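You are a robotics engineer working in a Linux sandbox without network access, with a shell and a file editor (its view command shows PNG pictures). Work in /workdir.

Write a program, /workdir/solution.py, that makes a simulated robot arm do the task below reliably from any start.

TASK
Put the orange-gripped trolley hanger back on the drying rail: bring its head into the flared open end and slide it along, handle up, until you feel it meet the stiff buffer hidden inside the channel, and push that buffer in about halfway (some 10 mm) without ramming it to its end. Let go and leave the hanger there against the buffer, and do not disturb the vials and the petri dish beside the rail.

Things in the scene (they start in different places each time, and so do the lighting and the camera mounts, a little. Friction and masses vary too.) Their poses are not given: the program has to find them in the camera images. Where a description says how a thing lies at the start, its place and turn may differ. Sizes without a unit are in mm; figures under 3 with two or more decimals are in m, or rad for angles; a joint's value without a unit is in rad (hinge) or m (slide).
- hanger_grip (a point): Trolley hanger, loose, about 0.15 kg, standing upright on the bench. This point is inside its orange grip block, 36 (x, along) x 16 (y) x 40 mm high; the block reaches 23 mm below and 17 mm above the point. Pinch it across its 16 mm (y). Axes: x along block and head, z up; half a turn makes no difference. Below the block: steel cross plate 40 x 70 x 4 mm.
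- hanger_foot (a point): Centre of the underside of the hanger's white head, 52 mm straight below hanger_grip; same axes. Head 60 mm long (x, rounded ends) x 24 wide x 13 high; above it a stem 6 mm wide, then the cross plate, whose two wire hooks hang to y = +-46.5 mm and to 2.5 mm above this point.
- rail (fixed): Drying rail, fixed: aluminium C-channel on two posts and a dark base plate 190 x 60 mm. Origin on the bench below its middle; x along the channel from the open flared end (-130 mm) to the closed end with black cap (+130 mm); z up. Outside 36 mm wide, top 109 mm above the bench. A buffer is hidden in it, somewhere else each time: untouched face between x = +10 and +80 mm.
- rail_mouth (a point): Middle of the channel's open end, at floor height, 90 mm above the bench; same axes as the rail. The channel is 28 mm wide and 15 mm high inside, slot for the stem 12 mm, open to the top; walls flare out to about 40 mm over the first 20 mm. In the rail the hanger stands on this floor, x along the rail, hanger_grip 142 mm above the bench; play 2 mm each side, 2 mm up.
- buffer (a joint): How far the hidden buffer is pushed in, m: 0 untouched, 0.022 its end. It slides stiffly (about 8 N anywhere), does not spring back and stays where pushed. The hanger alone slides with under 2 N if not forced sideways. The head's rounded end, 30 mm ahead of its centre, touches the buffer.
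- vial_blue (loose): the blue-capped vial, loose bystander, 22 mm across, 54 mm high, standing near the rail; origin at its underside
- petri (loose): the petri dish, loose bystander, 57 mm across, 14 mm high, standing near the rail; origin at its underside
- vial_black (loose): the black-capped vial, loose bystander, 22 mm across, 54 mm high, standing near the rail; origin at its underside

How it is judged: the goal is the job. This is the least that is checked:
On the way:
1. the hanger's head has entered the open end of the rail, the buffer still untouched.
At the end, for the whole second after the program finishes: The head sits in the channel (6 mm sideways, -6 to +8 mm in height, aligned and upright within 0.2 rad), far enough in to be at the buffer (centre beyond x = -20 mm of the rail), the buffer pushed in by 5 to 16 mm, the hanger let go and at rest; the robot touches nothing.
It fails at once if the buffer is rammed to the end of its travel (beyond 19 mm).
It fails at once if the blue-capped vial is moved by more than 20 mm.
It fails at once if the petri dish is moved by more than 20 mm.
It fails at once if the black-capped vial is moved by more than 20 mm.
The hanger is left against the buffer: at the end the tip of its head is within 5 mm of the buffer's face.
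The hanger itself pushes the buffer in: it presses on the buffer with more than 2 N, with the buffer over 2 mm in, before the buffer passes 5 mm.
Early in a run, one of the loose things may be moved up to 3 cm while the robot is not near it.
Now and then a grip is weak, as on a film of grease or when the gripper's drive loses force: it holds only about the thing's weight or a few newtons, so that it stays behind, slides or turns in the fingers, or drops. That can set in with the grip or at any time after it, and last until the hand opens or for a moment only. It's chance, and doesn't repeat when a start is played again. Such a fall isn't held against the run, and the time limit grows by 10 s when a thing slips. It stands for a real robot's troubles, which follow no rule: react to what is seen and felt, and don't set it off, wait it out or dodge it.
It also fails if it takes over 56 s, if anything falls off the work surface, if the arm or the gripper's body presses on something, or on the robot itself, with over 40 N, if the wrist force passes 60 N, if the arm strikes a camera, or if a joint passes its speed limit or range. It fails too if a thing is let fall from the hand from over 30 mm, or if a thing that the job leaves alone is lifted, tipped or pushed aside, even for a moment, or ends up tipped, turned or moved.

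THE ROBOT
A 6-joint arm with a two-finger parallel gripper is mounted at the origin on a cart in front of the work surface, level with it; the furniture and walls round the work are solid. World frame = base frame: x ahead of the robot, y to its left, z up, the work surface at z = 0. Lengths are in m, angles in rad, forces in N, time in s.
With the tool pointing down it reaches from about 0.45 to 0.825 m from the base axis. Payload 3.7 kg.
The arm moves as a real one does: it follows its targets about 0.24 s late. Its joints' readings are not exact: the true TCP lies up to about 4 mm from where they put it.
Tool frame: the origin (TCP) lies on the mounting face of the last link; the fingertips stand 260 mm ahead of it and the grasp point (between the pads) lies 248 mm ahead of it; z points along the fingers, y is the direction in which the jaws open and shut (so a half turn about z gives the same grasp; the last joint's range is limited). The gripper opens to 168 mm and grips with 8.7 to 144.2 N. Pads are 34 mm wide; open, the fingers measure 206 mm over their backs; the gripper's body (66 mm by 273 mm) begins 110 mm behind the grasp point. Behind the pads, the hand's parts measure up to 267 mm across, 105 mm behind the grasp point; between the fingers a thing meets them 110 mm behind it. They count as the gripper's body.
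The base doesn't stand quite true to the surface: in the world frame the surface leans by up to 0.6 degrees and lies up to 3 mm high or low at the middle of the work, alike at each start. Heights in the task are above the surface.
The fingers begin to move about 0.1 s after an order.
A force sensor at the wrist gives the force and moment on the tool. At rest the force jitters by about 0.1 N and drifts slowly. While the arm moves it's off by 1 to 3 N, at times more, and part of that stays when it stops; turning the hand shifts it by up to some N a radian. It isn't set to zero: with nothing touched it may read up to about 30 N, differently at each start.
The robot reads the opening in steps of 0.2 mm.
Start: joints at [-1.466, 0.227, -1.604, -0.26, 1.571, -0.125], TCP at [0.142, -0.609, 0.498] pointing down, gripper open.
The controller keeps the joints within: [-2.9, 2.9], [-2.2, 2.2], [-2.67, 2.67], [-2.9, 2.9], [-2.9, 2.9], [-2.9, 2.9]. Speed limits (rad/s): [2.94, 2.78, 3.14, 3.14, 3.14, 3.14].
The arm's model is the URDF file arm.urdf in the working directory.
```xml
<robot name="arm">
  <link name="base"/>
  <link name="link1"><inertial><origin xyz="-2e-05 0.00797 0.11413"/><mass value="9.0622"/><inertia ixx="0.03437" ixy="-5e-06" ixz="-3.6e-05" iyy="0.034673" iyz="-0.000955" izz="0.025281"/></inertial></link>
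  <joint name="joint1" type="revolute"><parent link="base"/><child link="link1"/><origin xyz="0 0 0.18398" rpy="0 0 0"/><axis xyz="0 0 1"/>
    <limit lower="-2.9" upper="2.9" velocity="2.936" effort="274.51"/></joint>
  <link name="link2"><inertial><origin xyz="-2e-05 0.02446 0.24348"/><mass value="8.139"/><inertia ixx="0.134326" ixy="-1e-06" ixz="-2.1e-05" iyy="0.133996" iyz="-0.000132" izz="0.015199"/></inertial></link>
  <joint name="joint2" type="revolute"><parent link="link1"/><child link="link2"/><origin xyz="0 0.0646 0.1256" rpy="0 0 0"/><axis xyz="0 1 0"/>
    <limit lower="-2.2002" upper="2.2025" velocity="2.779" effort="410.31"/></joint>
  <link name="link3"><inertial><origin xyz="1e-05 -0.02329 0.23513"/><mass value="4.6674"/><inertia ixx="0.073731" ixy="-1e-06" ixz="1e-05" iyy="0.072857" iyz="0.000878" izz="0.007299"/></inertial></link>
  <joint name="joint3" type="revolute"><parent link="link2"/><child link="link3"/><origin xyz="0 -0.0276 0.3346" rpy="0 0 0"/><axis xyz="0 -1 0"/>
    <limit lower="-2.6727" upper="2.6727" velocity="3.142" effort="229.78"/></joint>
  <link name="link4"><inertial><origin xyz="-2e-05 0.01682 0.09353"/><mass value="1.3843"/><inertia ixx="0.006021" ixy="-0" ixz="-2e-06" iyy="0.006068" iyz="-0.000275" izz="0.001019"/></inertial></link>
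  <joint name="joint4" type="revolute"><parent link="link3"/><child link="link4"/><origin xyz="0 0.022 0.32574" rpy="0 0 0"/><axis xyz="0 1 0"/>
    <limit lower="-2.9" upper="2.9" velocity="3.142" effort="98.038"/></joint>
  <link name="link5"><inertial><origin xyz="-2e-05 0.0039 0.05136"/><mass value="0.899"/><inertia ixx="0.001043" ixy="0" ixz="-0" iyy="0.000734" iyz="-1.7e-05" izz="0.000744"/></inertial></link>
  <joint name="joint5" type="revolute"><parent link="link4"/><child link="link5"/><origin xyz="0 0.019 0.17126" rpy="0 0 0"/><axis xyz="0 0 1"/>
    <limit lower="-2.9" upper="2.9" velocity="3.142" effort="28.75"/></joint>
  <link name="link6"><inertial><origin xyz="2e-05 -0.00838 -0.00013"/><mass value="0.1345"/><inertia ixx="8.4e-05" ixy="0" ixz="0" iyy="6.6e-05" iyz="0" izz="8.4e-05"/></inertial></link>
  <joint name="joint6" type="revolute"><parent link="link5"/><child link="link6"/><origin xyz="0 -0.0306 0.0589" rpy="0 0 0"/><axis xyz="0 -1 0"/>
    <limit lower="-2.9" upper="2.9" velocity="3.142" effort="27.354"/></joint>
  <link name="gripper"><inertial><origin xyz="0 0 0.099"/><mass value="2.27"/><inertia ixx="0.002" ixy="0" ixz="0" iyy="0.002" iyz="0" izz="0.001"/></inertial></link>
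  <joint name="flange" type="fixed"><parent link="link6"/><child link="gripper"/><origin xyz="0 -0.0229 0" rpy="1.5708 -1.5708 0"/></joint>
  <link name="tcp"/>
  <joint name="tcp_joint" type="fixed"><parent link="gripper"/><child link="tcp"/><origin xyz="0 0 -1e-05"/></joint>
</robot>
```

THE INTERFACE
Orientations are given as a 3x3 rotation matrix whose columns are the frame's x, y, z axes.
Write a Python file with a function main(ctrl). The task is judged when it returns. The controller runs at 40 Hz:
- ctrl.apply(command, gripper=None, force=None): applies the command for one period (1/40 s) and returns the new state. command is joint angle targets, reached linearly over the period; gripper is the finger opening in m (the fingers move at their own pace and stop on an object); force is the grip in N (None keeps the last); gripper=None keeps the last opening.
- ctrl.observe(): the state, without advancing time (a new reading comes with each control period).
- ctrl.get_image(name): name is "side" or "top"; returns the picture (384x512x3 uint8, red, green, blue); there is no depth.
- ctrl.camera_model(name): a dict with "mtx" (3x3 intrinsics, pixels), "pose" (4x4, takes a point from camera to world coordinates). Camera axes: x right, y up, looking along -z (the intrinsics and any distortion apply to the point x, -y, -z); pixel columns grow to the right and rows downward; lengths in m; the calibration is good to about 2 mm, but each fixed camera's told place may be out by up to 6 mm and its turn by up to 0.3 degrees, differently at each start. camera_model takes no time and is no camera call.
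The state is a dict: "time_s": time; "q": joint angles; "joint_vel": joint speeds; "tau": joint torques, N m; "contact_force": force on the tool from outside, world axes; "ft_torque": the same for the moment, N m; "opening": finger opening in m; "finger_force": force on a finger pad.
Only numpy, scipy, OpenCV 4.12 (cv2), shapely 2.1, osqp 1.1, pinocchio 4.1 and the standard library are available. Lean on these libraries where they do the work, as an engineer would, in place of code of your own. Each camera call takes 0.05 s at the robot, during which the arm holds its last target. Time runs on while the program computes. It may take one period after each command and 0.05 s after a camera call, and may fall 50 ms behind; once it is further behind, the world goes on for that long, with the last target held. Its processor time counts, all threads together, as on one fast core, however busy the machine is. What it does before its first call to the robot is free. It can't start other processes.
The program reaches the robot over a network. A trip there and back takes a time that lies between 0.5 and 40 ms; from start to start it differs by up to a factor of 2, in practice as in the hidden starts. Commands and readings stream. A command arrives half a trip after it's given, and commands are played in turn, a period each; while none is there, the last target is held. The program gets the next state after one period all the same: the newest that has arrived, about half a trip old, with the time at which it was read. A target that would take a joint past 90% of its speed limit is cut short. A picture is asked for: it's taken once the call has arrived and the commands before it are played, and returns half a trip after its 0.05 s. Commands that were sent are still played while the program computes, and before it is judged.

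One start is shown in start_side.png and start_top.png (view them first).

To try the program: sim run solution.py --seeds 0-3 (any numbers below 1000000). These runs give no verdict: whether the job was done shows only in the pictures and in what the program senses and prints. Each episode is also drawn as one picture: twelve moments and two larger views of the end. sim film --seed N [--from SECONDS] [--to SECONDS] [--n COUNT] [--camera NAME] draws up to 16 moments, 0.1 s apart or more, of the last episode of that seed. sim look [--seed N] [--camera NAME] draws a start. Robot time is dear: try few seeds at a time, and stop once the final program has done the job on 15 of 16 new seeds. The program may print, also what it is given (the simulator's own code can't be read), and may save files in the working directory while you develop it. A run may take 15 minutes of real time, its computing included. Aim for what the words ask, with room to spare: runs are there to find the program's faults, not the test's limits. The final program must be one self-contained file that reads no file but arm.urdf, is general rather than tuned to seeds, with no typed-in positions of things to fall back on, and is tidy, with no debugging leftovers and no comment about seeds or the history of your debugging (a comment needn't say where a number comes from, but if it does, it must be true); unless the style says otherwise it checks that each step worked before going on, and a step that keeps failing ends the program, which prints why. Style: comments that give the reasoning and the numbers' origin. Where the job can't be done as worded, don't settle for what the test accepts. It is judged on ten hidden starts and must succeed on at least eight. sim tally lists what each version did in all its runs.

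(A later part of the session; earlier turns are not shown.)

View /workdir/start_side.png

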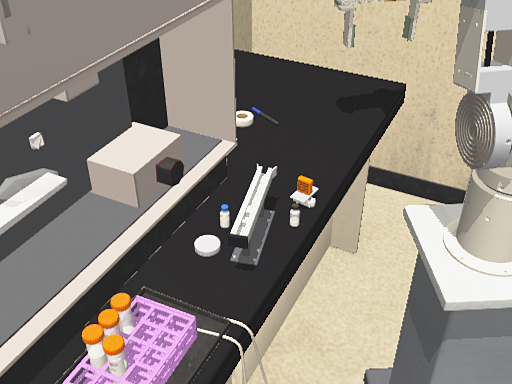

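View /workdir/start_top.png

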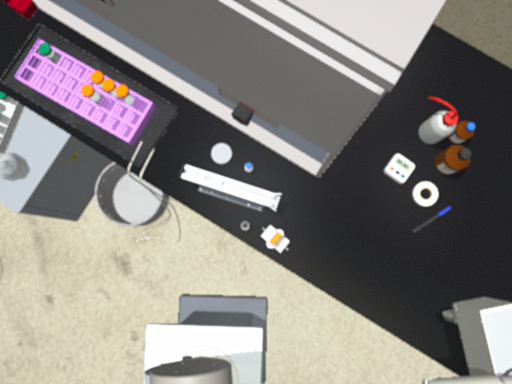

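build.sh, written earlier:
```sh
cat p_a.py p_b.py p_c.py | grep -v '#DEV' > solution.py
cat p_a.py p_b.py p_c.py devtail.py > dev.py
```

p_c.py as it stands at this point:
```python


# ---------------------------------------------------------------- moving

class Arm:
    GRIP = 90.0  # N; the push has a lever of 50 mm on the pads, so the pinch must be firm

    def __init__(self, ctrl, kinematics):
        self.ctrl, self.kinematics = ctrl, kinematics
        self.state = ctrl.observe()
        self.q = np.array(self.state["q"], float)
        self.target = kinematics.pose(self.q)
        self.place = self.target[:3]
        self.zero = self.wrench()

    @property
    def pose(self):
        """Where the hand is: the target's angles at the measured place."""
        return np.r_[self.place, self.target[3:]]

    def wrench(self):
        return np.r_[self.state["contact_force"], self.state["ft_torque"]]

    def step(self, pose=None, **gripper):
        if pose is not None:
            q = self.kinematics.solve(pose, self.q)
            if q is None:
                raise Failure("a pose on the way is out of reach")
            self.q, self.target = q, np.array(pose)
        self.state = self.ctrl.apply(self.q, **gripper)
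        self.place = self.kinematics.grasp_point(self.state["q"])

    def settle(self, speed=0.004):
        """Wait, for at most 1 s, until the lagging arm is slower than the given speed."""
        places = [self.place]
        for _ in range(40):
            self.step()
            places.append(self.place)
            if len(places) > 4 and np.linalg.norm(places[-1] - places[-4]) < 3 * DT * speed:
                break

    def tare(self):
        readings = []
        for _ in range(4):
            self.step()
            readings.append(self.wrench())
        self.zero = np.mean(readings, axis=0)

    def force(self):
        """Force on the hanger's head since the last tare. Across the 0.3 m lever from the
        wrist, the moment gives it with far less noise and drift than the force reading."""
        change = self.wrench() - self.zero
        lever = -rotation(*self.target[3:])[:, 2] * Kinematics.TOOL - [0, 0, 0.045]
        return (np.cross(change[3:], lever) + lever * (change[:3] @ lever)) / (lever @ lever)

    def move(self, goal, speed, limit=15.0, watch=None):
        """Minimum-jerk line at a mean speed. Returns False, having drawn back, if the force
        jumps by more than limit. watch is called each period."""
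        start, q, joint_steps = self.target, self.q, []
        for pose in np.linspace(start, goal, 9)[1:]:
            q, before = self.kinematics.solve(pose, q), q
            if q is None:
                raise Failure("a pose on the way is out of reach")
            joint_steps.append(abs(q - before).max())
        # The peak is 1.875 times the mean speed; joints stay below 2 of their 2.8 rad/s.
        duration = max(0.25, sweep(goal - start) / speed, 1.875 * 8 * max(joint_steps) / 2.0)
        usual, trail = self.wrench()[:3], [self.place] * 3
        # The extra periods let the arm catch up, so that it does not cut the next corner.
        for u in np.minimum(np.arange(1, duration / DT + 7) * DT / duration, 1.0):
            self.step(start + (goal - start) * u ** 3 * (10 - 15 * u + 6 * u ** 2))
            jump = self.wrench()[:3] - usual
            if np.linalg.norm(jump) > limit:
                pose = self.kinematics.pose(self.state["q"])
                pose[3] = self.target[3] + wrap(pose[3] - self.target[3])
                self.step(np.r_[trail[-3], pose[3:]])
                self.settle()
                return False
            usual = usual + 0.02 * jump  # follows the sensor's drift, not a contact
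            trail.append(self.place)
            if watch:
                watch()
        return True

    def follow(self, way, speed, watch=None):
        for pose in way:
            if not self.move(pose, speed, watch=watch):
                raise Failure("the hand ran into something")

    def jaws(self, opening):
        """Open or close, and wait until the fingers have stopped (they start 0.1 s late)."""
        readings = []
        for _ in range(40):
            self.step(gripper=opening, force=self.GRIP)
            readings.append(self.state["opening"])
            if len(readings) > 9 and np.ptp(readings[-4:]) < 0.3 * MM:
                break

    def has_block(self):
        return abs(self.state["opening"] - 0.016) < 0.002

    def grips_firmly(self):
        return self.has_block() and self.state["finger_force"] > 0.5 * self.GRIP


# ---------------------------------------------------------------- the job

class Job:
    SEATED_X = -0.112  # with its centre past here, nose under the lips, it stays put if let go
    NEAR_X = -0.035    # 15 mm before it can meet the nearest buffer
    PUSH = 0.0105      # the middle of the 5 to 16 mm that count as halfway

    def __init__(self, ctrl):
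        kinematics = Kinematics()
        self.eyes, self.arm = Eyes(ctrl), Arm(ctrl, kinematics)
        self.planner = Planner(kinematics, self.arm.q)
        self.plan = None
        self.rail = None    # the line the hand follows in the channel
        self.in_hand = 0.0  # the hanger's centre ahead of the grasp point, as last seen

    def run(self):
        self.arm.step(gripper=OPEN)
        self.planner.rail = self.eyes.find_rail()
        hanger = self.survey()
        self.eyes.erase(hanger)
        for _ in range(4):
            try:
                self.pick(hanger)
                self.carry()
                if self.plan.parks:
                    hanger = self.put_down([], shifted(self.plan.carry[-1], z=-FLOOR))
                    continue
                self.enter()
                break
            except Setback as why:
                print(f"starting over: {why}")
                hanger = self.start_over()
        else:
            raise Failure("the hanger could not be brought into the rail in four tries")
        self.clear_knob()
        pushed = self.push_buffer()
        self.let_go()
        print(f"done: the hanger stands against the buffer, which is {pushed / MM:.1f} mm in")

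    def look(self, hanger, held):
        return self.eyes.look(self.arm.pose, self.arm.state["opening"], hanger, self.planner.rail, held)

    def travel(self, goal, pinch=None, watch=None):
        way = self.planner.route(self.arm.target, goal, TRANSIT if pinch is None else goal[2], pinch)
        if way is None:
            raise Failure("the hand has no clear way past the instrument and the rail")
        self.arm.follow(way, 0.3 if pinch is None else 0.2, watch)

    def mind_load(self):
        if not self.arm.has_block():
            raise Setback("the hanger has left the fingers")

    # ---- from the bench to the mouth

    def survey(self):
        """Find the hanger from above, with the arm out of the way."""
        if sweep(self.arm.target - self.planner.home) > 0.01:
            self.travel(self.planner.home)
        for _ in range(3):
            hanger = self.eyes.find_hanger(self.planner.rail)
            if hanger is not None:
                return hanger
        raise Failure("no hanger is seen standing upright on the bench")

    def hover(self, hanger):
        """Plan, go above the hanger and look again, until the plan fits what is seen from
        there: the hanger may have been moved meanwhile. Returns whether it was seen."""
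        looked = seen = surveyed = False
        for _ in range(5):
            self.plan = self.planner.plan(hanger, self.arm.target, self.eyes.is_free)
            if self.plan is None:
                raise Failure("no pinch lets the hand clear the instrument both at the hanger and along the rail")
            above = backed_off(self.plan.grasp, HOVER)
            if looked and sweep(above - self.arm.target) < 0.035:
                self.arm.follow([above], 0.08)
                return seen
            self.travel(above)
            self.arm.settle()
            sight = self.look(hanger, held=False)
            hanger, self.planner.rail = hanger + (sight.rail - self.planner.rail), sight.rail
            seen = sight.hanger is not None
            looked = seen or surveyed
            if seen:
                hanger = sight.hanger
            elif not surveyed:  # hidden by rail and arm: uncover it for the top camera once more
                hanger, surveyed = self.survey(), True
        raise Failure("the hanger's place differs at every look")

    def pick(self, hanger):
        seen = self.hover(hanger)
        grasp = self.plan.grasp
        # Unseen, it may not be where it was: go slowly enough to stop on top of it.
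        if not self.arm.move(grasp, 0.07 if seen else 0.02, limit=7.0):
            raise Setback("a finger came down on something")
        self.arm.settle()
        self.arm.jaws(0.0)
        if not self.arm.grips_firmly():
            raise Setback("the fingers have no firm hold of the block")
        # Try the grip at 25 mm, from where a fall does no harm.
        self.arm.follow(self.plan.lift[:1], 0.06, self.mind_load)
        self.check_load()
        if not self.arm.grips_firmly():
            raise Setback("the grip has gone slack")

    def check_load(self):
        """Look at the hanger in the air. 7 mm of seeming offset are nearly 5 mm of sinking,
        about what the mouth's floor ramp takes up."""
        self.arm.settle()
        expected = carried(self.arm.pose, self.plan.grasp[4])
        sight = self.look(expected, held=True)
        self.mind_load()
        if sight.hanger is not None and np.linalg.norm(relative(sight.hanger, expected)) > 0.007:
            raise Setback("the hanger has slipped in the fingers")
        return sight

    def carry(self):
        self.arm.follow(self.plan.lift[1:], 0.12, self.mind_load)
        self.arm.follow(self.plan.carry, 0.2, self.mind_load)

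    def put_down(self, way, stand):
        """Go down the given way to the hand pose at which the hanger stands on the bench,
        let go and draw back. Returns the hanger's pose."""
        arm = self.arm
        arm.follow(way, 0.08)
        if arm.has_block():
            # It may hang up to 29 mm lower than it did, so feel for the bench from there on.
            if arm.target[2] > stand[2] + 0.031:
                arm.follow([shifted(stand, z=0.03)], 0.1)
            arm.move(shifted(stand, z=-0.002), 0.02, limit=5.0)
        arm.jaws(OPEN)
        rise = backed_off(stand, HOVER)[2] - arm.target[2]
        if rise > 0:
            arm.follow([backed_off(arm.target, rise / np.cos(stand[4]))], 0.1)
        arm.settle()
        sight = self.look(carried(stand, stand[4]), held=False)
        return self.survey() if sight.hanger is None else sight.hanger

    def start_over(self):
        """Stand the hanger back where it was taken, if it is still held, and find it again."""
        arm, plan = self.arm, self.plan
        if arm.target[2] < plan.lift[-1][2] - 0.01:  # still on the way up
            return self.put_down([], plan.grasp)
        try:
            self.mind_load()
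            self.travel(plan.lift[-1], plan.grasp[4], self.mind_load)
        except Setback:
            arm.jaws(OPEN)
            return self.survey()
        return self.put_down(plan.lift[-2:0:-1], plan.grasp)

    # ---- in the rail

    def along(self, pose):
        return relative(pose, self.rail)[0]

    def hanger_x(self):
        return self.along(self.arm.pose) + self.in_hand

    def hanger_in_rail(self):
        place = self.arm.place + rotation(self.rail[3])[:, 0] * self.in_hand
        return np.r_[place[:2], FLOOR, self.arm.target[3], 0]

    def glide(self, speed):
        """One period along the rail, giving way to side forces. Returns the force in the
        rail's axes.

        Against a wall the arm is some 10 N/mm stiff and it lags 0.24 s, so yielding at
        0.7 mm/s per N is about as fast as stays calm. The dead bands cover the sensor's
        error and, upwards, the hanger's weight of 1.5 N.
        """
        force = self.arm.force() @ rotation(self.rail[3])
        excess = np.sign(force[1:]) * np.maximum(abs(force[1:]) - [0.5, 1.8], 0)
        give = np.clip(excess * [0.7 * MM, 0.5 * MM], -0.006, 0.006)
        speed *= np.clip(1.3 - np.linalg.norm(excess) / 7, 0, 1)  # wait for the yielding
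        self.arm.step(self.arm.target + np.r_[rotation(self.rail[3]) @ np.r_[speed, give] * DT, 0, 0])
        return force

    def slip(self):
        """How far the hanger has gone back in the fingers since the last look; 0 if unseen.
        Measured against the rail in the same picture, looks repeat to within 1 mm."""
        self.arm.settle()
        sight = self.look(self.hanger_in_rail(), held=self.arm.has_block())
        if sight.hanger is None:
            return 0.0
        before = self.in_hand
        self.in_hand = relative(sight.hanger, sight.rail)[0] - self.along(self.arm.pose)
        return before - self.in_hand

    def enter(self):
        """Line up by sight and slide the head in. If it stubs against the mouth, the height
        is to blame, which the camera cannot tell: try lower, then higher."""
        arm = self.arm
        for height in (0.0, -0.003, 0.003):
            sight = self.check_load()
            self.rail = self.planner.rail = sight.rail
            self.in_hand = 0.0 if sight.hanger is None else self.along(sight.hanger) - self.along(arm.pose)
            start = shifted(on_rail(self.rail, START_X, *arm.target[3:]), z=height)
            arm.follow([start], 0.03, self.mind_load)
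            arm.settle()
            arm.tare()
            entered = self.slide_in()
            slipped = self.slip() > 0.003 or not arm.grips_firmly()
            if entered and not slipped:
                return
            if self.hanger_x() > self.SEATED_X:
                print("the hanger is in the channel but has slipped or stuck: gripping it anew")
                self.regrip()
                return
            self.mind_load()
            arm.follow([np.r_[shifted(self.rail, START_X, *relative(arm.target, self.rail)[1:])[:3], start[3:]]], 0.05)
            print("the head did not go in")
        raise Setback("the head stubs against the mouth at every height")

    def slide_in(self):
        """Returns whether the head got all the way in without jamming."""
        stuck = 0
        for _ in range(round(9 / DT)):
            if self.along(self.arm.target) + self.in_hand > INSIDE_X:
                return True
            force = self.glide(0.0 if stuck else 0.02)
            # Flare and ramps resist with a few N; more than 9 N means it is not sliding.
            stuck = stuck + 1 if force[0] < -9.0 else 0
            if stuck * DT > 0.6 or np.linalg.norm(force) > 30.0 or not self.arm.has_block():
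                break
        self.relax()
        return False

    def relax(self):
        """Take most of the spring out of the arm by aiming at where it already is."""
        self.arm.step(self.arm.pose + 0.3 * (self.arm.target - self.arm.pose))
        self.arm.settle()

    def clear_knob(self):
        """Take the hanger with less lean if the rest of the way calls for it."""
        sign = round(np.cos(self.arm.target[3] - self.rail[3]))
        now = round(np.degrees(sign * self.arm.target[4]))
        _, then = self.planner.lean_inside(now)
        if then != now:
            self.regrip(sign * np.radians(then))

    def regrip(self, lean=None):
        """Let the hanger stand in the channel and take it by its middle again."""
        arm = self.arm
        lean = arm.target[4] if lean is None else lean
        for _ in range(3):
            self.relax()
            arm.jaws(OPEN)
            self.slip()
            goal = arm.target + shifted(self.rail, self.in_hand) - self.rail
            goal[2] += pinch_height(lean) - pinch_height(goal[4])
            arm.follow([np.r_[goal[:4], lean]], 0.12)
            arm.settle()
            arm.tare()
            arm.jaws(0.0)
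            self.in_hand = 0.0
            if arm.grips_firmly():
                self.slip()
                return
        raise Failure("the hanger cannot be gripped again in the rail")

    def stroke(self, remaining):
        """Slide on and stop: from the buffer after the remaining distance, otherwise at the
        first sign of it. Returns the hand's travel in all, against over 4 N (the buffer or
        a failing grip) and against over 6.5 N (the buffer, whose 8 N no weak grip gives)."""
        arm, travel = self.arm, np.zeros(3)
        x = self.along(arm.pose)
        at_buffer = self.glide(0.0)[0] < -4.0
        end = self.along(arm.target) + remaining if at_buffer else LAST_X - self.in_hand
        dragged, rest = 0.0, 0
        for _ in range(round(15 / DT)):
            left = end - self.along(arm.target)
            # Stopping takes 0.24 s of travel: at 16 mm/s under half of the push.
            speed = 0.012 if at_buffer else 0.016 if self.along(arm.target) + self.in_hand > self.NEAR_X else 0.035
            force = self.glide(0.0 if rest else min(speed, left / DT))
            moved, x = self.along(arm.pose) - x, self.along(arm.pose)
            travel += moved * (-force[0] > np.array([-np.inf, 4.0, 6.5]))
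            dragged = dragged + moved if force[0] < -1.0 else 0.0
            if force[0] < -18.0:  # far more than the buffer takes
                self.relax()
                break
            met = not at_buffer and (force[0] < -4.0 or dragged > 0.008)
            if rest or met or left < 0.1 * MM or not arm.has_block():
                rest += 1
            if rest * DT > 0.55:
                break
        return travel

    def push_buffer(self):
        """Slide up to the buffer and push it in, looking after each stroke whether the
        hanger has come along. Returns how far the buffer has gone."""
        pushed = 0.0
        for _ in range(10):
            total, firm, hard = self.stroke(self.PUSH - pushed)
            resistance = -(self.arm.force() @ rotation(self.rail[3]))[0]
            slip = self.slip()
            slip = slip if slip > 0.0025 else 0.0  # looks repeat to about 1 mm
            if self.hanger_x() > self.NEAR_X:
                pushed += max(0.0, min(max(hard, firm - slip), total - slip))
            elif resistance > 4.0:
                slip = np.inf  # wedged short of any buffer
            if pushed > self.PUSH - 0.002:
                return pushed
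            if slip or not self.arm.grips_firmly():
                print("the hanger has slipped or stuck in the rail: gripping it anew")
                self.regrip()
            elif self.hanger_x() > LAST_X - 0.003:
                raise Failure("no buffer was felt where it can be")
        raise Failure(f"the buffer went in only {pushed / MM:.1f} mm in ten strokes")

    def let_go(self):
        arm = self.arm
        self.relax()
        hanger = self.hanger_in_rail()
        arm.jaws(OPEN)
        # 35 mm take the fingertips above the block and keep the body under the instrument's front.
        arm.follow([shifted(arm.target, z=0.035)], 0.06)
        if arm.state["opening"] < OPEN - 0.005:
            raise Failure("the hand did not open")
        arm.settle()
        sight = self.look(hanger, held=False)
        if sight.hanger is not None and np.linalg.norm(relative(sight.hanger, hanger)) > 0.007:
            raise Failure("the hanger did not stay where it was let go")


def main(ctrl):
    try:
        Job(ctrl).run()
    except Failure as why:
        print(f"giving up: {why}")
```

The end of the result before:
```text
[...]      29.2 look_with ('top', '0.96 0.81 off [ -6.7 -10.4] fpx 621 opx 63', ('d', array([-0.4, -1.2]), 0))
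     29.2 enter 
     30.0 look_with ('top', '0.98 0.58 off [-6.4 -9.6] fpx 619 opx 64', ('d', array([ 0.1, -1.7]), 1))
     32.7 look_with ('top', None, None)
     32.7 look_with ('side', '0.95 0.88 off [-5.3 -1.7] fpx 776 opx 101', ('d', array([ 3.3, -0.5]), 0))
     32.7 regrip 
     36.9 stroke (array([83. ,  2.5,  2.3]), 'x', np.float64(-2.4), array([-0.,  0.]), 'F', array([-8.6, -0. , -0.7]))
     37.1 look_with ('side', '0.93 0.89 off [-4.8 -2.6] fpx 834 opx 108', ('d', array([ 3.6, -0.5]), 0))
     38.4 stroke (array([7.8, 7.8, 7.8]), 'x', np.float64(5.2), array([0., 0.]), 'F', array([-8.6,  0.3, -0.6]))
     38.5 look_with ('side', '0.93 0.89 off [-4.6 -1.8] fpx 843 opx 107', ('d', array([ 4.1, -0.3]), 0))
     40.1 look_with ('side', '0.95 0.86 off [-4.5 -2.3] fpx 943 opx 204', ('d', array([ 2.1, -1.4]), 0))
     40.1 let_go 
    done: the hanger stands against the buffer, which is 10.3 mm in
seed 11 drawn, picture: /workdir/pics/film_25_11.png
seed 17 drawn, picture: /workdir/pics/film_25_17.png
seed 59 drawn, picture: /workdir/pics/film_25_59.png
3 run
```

```bash
cd /workdir; python - <<'E'
s=open('p_c.py').read()
s=s.replace('''    def look(self, hanger, held):
        return self.eyes.look(self.arm.pose, self.arm.state["opening"], hanger, self.planner.rail, held)
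''','''    def look(self, hanger, held):
        sight = self.eyes.look(self.arm.pose, self.arm.state["opening"], hanger, self.planner.rail, held)
        self.calibrated |= sight.fingers_seen
        return sight
''').replace('''        self.plan = None
''','''        self.plan = None
        self.calibrated = False  # whether a look has tied the cameras to the arm yet
''')
s=s.replace('''            hanger, self.planner.rail = hanger +''','''            if not self.calibrated:  # the hand hides its own fingers: show them upright
                self.travel(self.planner.showing_pose(self.arm.target))
                self.arm.settle()
                sight = self.look(hanger, held=False)
            hanger, self.planner.rail = hanger +''')
s=s.replace('''        if sight.hanger is not None and np.linalg.norm(relative(sight.hanger, expected)) > 0.007:
''','''        allowed = 0.007 if sight.fingers_seen else 0.012
        if sight.hanger is not None and np.linalg.norm(relative(sight.hanger, expected)) > allowed:
''').replace("shifted(stand, z=-0.002)","shifted(stand, z=-0.001)")
open('p_c.py','w').write(s)
s=open('p_b.py').read()
s=s.replace('''    def vias(''','''    def showing_pose(self, hand):
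        """Upright in the open beside the instrument, both fingers facing the side camera."""
        yaw = self.home[3] + wrap(FURNITURE_POSE[3] - self.home[3], np.pi)
        return np.r_[shifted(FURNITURE_POSE, -0.15, 0.16, TRANSIT)[:3], yaw, 0]

    def vias(''').replace("def showing_pose(self, hand)","def showing_pose(self)")
open('p_b.py','w').write(s)
E
sed -i 's/showing_pose(self.arm.target)/showing_pose()/' p_c.py
sh build.sh;  sim run dev.py --seeds 17,100-106 > r.txt; cut -c1-170 r.txt | grep -v drawn
```

```text
seed 17: ran (17.55 s, 1.08 s of it while the program computed)
  peaks (forces smoothed over 0.04 s; joint_speed as a share of its limit): {'wrist_N': 2.09, 'joint_speed': 0.52}
  printed:
    LOG /workdir/logs/66588.pkl
      0.8 plan ('lean -29 turn -77', 2, 1, False)
      3.7 look_with ('side', '0.96 0.89 off [ 0.6 -4.9] fpx 68 opx 199', ('d', array([-5.3,  3.2]), -5))
      3.9 look_with ('top', '0.98 0.75 off [-0.6  4.9] fpx 145 opx 76', ('d', array([-0.9, -0.2]), -2))
      6.4 look_with ('side', '0.97 0.90 off [-6.1 -8.8] fpx 769 opx 201', ('d', array([-19.7,   8.8]), -1))
      6.5 plan ('lean -35 turn -75', 2, 2, False)
      9.2 look_with ('side', '0.96 0.82 off [-6.1 -8.8] fpx 20 opx 185', ('d', array([-0.4,  0.3]), -2))
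      9.3 look_with ('top', '0.98 0.71 off [-7.3  1.1] fpx 245 opx 80', ('d', array([ 5.1, -3.7]), 0))
      9.3 plan ('lean -35 turn -73', 3, 1, False)
     12.5 look_with ('side', '0.89 0.83 off [-6.1 -8.8] fpx 11 opx 144', ('d', array([-21.6,  25.3]), 0))
     12.6 look_with ('top', '0.98 0.69 off [-7.3  1.1] fpx 218 opx 43', ('d', array([-9.8,  2. ]), 0))
    starting over: the hanger has slipped in the fingers
     15.9 look_with ('side', '0.95 0.90 off [-6.1 -8.8] fpx 23 opx 168', ('d', array([ 0.8, -4.8]), -5))
     16.0 look_with ('top', '0.97 0.69 off [-7.3  1.1] fpx 242 opx 81', ('d', array([-5.6,  0.1]), 0))
     16.0 put_down 
     16.0 start_over 
     16.1 plan None
    giving up: no pinch lets the hand clear the instrument both at the hanger and along the rail
seed 100: ran (28.43 s, 0.88 s of it while the program computed)
  peaks (forces smoothed over 0.04 s; joint_speed as a share of its limit): {'wrist_N': 8.75, 'joint_speed': 0.43}
  printed:
    LOG /workdir/logs/43646.pkl
      0.9 plan ('lean -5 turn -64', 3, 1, False)
      4.0 look_with ('side', '0.97 0.91 off [1.1 1.7] fpx 886 opx 201', ('d', array([ 1.3, -5.5]), -2))
      4.1 plan ('lean -10 turn -62', 2, 1, False)
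      4.8 look_with ('side', '0.94 0.90 off [1.1 1.6] fpx 833 opx 199', ('d', array([-1.1,  0.5]), 0))
      4.8 plan ('lean -10 turn -62', 2, 1, False)
      7.9 look_with ('side', '0.95 0.89 off [1.8 1.1] fpx 671 opx 85', ('d', array([-0.2, -1. ]), 0))
      7.9 pick 
     10.4 carry 
     10.7 look_with ('side', '0.92 0.89 off [1.  2.3] fpx 823 opx 118', ('d', array([1.8, 0.9]), 0))
     15.8 slide_in (True, array([-88.,  -0.,   0.]))
     16.2 look_with ('side', '0.92 0.87 off [0.9 1. ] fpx 863 opx 123', ('d', array([-2.2, -0.2]), 0))
     16.2 enter 
     23.8 stroke (array([136.6,   3.2,   3.1]), 'x', np.float64(52.4), array([-0.3, -0.4]), 'F', array([-8.7,  0. , -0.4]))
     23.9 look_with ('side', '0.91 0.85 off [0.7 1.2] fpx 919 opx 137', ('d', array([-0.8,  0.3]), 0))
     25.1 stroke (array([7., 7., 7.]), 'x', np.float64(59.1), array([-0.2, -0.4]), 'F', array([-8.7,  0.2, -0.4]))
     25.3 look_with ('side', '0.91 0.88 off [0.6 0.6] fpx 917 opx 135', ('d', array([-2.2, -0.3]), 0))
     27.0 look_with ('side', '0.92 0.85 off [0.6 1. ] fpx 1105 opx 257', ('d', array([-2.5, -1.2]), 2))
     27.0 let_go 
    done: the hanger stands against the buffer, which is 10.2 mm in
seed 101: ran (39.97 s, 0.83 s of it while the program computed)
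  peaks (forces smoothed over 0.04 s; joint_speed as a share of its limit): {'wrist_N': 8.29, 'joint_speed': 0.41}
  printed:
    LOG /workdir/logs/96874.pkl
      0.9 plan ('lean 0 turn 63', 2, 2, False)
      3.9 look_with ('side', '0.84 0.80 off [-1.5 -5.1] fpx 433 opx 220', ('d', array([ -8.8, -13.8]), 1))
      4.0 plan ('lean 0 turn 62', 2, 2, False)
      7.0 look_with ('side', '0.78 0.47 off [-1.5 -5.1] fpx 249 opx 16', None)
      7.0 look_with ('top', None, None)
    starting over: the grip has gone slack
     10.1 look_with ('side', '0.83 0.81 off [-1.6 -5.8] fpx 358 opx 210', ('d', array([0.7, 1.9]), -4))
     10.1 put_down 
     10.1 start_over 
     10.2 plan ('lean 0 turn 66', 2, 2, False)
     10.7 look_with ('side', '0.84 0.82 off [-1.5 -5.1] fpx 287 opx 218', ('d', array([-0.4, -1.4]), 2))
     10.8 look_with ('top', None, None)
     10.8 plan ('lean 0 turn 63', 2, 2, False)
     13.8 look_with ('side', '0.80 0.57 off [-1.5 -5.1] fpx 234 opx 95', ('d', array([ 6. , 30.9]), 0))
     13.9 look_with ('top', None, None)
    starting over: the hanger has slipped in the fingers
     16.9 look_with ('side', '0.83 0.79 off [-1.5 -5.1] fpx 324 opx 223', ('d', array([-0.6,  1.2]), -4))
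     17.0 look_with ('top', None, None)
     17.0 put_down 
     17.0 start_over 
     17.0 plan ('lean 0 turn 67', 2, 2, False)
     17.7 look_with ('side', '0.84 0.81 off [-1.5 -5.1] fpx 268 opx 225', ('d', array([-0.1, -0.4]), 2))
     17.8 look_with ('top', None, None)
     17.8 plan ('lean 0 turn 65', 2, 2, False)
     20.8 look_with ('side', '0.80 0.40 off [-1.5 -5.1] fpx 199 opx 14', None)
     20.8 look_with ('top', None, None)
     20.8 pick 
     23.2 carry 
     23.6 look_with ('side', '0.89 0.92 off [-1.7 -5.9] fpx 836 opx 122', ('d', array([-1.9,  0.4]), 0))
     28.6 slide_in (True, array([-88.,  -0.,   0.]))
     29.1 look_with ('side', '0.92 0.86 off [-1.6 -6.2] fpx 924 opx 129', ('d', array([0.2, 0.5]), 0))
     29.1 enter 
     35.3 stroke (array([116.4,   3. ,   2.9]), 'x', np.float64(31.1), array([-0.3, -0.3]), 'F', array([-8.5,  0.2,  0.6]))
     35.5 look_with ('side', '0.86 0.92 off [-1.3 -5.9] fpx 1049 opx 154', ('d', array([-0. ,  0.4]), 0))
     36.7 stroke (array([7.5, 7.5, 7.5]), 'x', np.float64(38.8), array([-0.3, -0.4]), 'F', array([-8.6,  0.5,  0.2]))
     36.9 look_with ('side', '0.88 0.92 off [-1.2 -5.6] fpx 1047 opx 157', ('d', array([-0.4,  0.3]), 0))
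     38.5 look_with ('side', '0.86 0.80 off [-1.2 -6.1] fpx 1182 opx 225', ('d', array([1. , 1.2]), 1))
     38.5 let_go 
    done: the hanger stands against the buffer, which is 10.5 mm in
seed 102: ran (33.01 s, 1.03 s of it while the program computed)
  peaks (forces smoothed over 0.04 s; joint_speed as a share of its limit): {'wrist_N': 9.85, 'joint_speed': 0.46}
  printed:
    LOG /workdir/logs/85364.pkl
      0.9 plan ('lean -35 turn -34', 2, 3, False)
      4.3 look_with ('side', '0.88 0.71 off [-4.1 -8.4] fpx 191 opx 117', ('d', array([-3.6, 21.1]), -1))
      4.5 look_with ('top', '0.82 0.57 off [4.1 8.4] fpx 344 opx 33', ('d', array([ 0.5, 22.4]), 0))
      7.0 look_with ('side', '0.95 0.71 off [ -3.9 -14.2] fpx 769 opx 119', ('d', array([ 2.3, 20.7]), -1))
      7.1 plan ('lean -35 turn -33', 2, 3, False)
     10.2 look_with ('side', '0.91 0.69 off [ -3.9 -14.2] fpx 237 opx 109', ('d', array([0.2, 0.2]), 1))
     10.3 look_with ('top', '0.89 0.67 off [4.2 2.6] fpx 301 opx 67', ('d', array([3.1, 2. ]), 1))
     10.4 plan ('lean -35 turn -34', 2, 3, False)
     13.4 look_with ('side', '0.87 0.73 off [ -3.9 -14.2] fpx 177 opx 79', ('d', array([1.8, 0.4]), 0))
     13.5 look_with ('top', '0.92 0.88 off [4.2 2.6] fpx 275 opx 62', ('d', array([-2.1, -2.5]), 0))
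     13.5 pick 
     16.0 carry 
     16.6 look_with ('side', '0.93 0.77 off [ -3.9 -14.2] fpx 245 opx 87', ('d', array([0.4, 0.8]), 0))
     16.6 look_with ('top', '0.93 0.77 off [4.2 2.6] fpx 339 opx 68', ('d', array([-2.6, -2.4]), 0))
     21.6 slide_in (True, array([-89.5,  -0. ,  -0. ]))
     22.1 look_with ('side', '0.94 0.75 off [ -3.9 -14.2] fpx 225 opx 86', ('d', array([-0.3,  1.2]), 0))
     22.1 look_with ('top', '0.91 0.82 off [3.1 0.8] fpx 392 opx 69', ('d', array([-3.4, -1.5]), 0))
     22.1 enter 
     28.3 stroke (array([114.8,   2.7,   2.6]), 'x', np.float64(30.8), array([-0.1, -0.4]), 'F', array([-9.1,  0.4, -2.2]))
     28.5 look_with ('top', '0.91 0.77 off [3.5 0.9] fpx 456 opx 68', ('d', array([-0.4, -1.4]), 0))
     29.7 stroke (array([7.8, 7.8, 7.8]), 'x', np.float64(37.2), array([-0. , -0.4]), 'F', array([-9.1, -0.1, -2.1]))
     29.9 look_with ('top', '0.91 0.77 off [4.2 2.1] fpx 442 opx 71', ('d', array([-0.4, -1. ]), 0))
     31.6 look_with ('top', '0.86 0.63 off [3.7 0.7] fpx 487 opx 67', ('d', array([-1.2, -0.7]), 0))
     31.6 let_go 
    done: the hanger stands against the buffer, which is 10.5 mm in
seed 103: ran (2.4 s, 0.74 s of it while the program computed)
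  peaks (forces smoothed over 0.04 s; joint_speed as a share of its limit): {'wrist_N': 0.07, 'joint_speed': 0.0}
  printed:
    LOG /workdir/logs/68456.pkl
      1.0 plan None
    giving up: no pinch lets the hand clear the instrument both at the hanger and along the rail
seed 104: ran (24.19 s, 0.78 s of it while the program computed)
  peaks (forces smoothed over 0.04 s; joint_speed as a share of its limit): {'wrist_N': 8.24, 'joint_speed': 0.51}
  printed:
    LOG /workdir/logs/01004.pkl
      0.9 plan ('lean 0 turn 19', 2, 2, False)
      3.4 look_with ('side', '0.97 0.93 off [-8.9 -2.9] fpx 830 opx 190', ('d', array([-4.4,  7.9]), 2))
      3.5 plan ('lean 0 turn 17', 2, 2, False)
      6.5 look_with ('side', '0.95 0.90 off [-10.2  -5.3] fpx 690 opx 88', ('d', array([-1.,  1.]), 0))
      6.5 pick 
      8.7 carry 
      9.3 look_with ('side', '0.96 0.90 off [-8.6 -4.3] fpx 859 opx 126', ('d', array([-1.1, -0.3]), 0))
     14.2 slide_in (True, array([-91.,  -0.,  -0.]))
     14.7 look_with ('side', '0.94 0.92 off [-8.  -3.5] fpx 946 opx 136', ('d', array([ 0.6, -0.1]), 0))
     14.7 enter 
     19.5 stroke (array([93.6,  2.5,  2.3]), 'x', np.float64(8.7), array([-0.2, -0.3]), 'F', array([-8.5,  0.3,  0.5]))
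     19.7 look_with ('side', '0.91 0.93 off [-7.5 -2.9] fpx 1031 opx 141', ('d', array([0.9, 0.1]), 0))
     21.0 stroke (array([7.9, 7.9, 7.9]), 'x', np.float64(17.5), array([-0.2, -0.4]), 'F', array([-8.5,  0.5,  0.8]))
     21.1 look_with ('side', '0.91 0.88 off [-7.4 -3.5] fpx 1050 opx 139', ('d', array([ 0.9, -0.3]), 0))
     22.8 look_with ('side', '0.92 0.88 off [-7.1 -3.2] fpx 1194 opx 235', ('d', array([ 0.1, -1.3]), 2))
     22.8 let_go 
    done: the hanger stands against the buffer, which is 10.5 mm in
seed 105: ran (2.2 s, 0.6 s of it while the program computed)
  peaks (forces smoothed over 0.04 s; joint_speed as a share of its limit): {'wrist_N': 0.07, 'joint_speed': 0.0}
  printed:
    LOG /workdir/logs/45510.pkl
    giving up: the rail was not found in both pictures
seed 106: ran (26.27 s, 0.78 s of it while the program computed)
  peaks (forces smoothed over 0.04 s; joint_speed as a share of its limit): {'wrist_N': 8.3, 'joint_speed': 0.36}
  printed:
    LOG /workdir/logs/03248.pkl
      0.9 plan ('lean -10 turn -20', 2, 2, False)
      3.4 look_with ('side', '0.94 0.78 off [-1.1 -0.8] fpx 619 opx 126', ('d', array([-0.6, -4.2]), -1))
      3.4 plan ('lean -10 turn -20', 2, 2, False)
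      6.5 look_with ('side', '0.95 0.87 off [-1.8 -2.8] fpx 546 opx 111', ('d', array([-1.9,  0.3]), 0))
      6.5 pick 
      8.3 carry 
      8.9 look_with ('side', '0.93 0.84 off [-2.1 -2.3] fpx 730 opx 123', ('d', array([-0.7, -0.1]), 0))
     13.9 slide_in (True, array([-90.5,  -0. ,  -0. ]))
     14.3 look_with ('side', '0.96 0.88 off [-1.8 -1.3] fpx 811 opx 127', ('d', array([1. , 0.5]), 0))
     14.3 enter 
     21.6 stroke (array([132.3,   2.7,   2.6]), 'x', np.float64(47.1), array([-0.2, -0.2]), 'F', array([-8.6,  0.1,  0.3]))
     21.7 look_with ('side', '0.88 0.85 off [-1.4 -1.3] fpx 892 opx 138', ('d', array([0.9, 0.8]), 0))
     23.0 stroke (array([7.5, 7.5, 7.5]), 'x', np.float64(54.8), array([-0.2, -0.2]), 'F', array([-8.6,  0.3,  0.5]))
     23.1 look_with ('side', '0.86 0.89 off [-1.4 -1.8] fpx 893 opx 140', ('d', array([0.9, 0.7]), 0))
     24.8 look_with ('side', '0.87 0.71 off [-1.5 -0.5] fpx 1052 opx 202', ('d', array([-1.1, -0.2]), 1))
     24.8 let_go 
    done: the hanger stands against the buffer, which is 10.2 mm in
8 run
```

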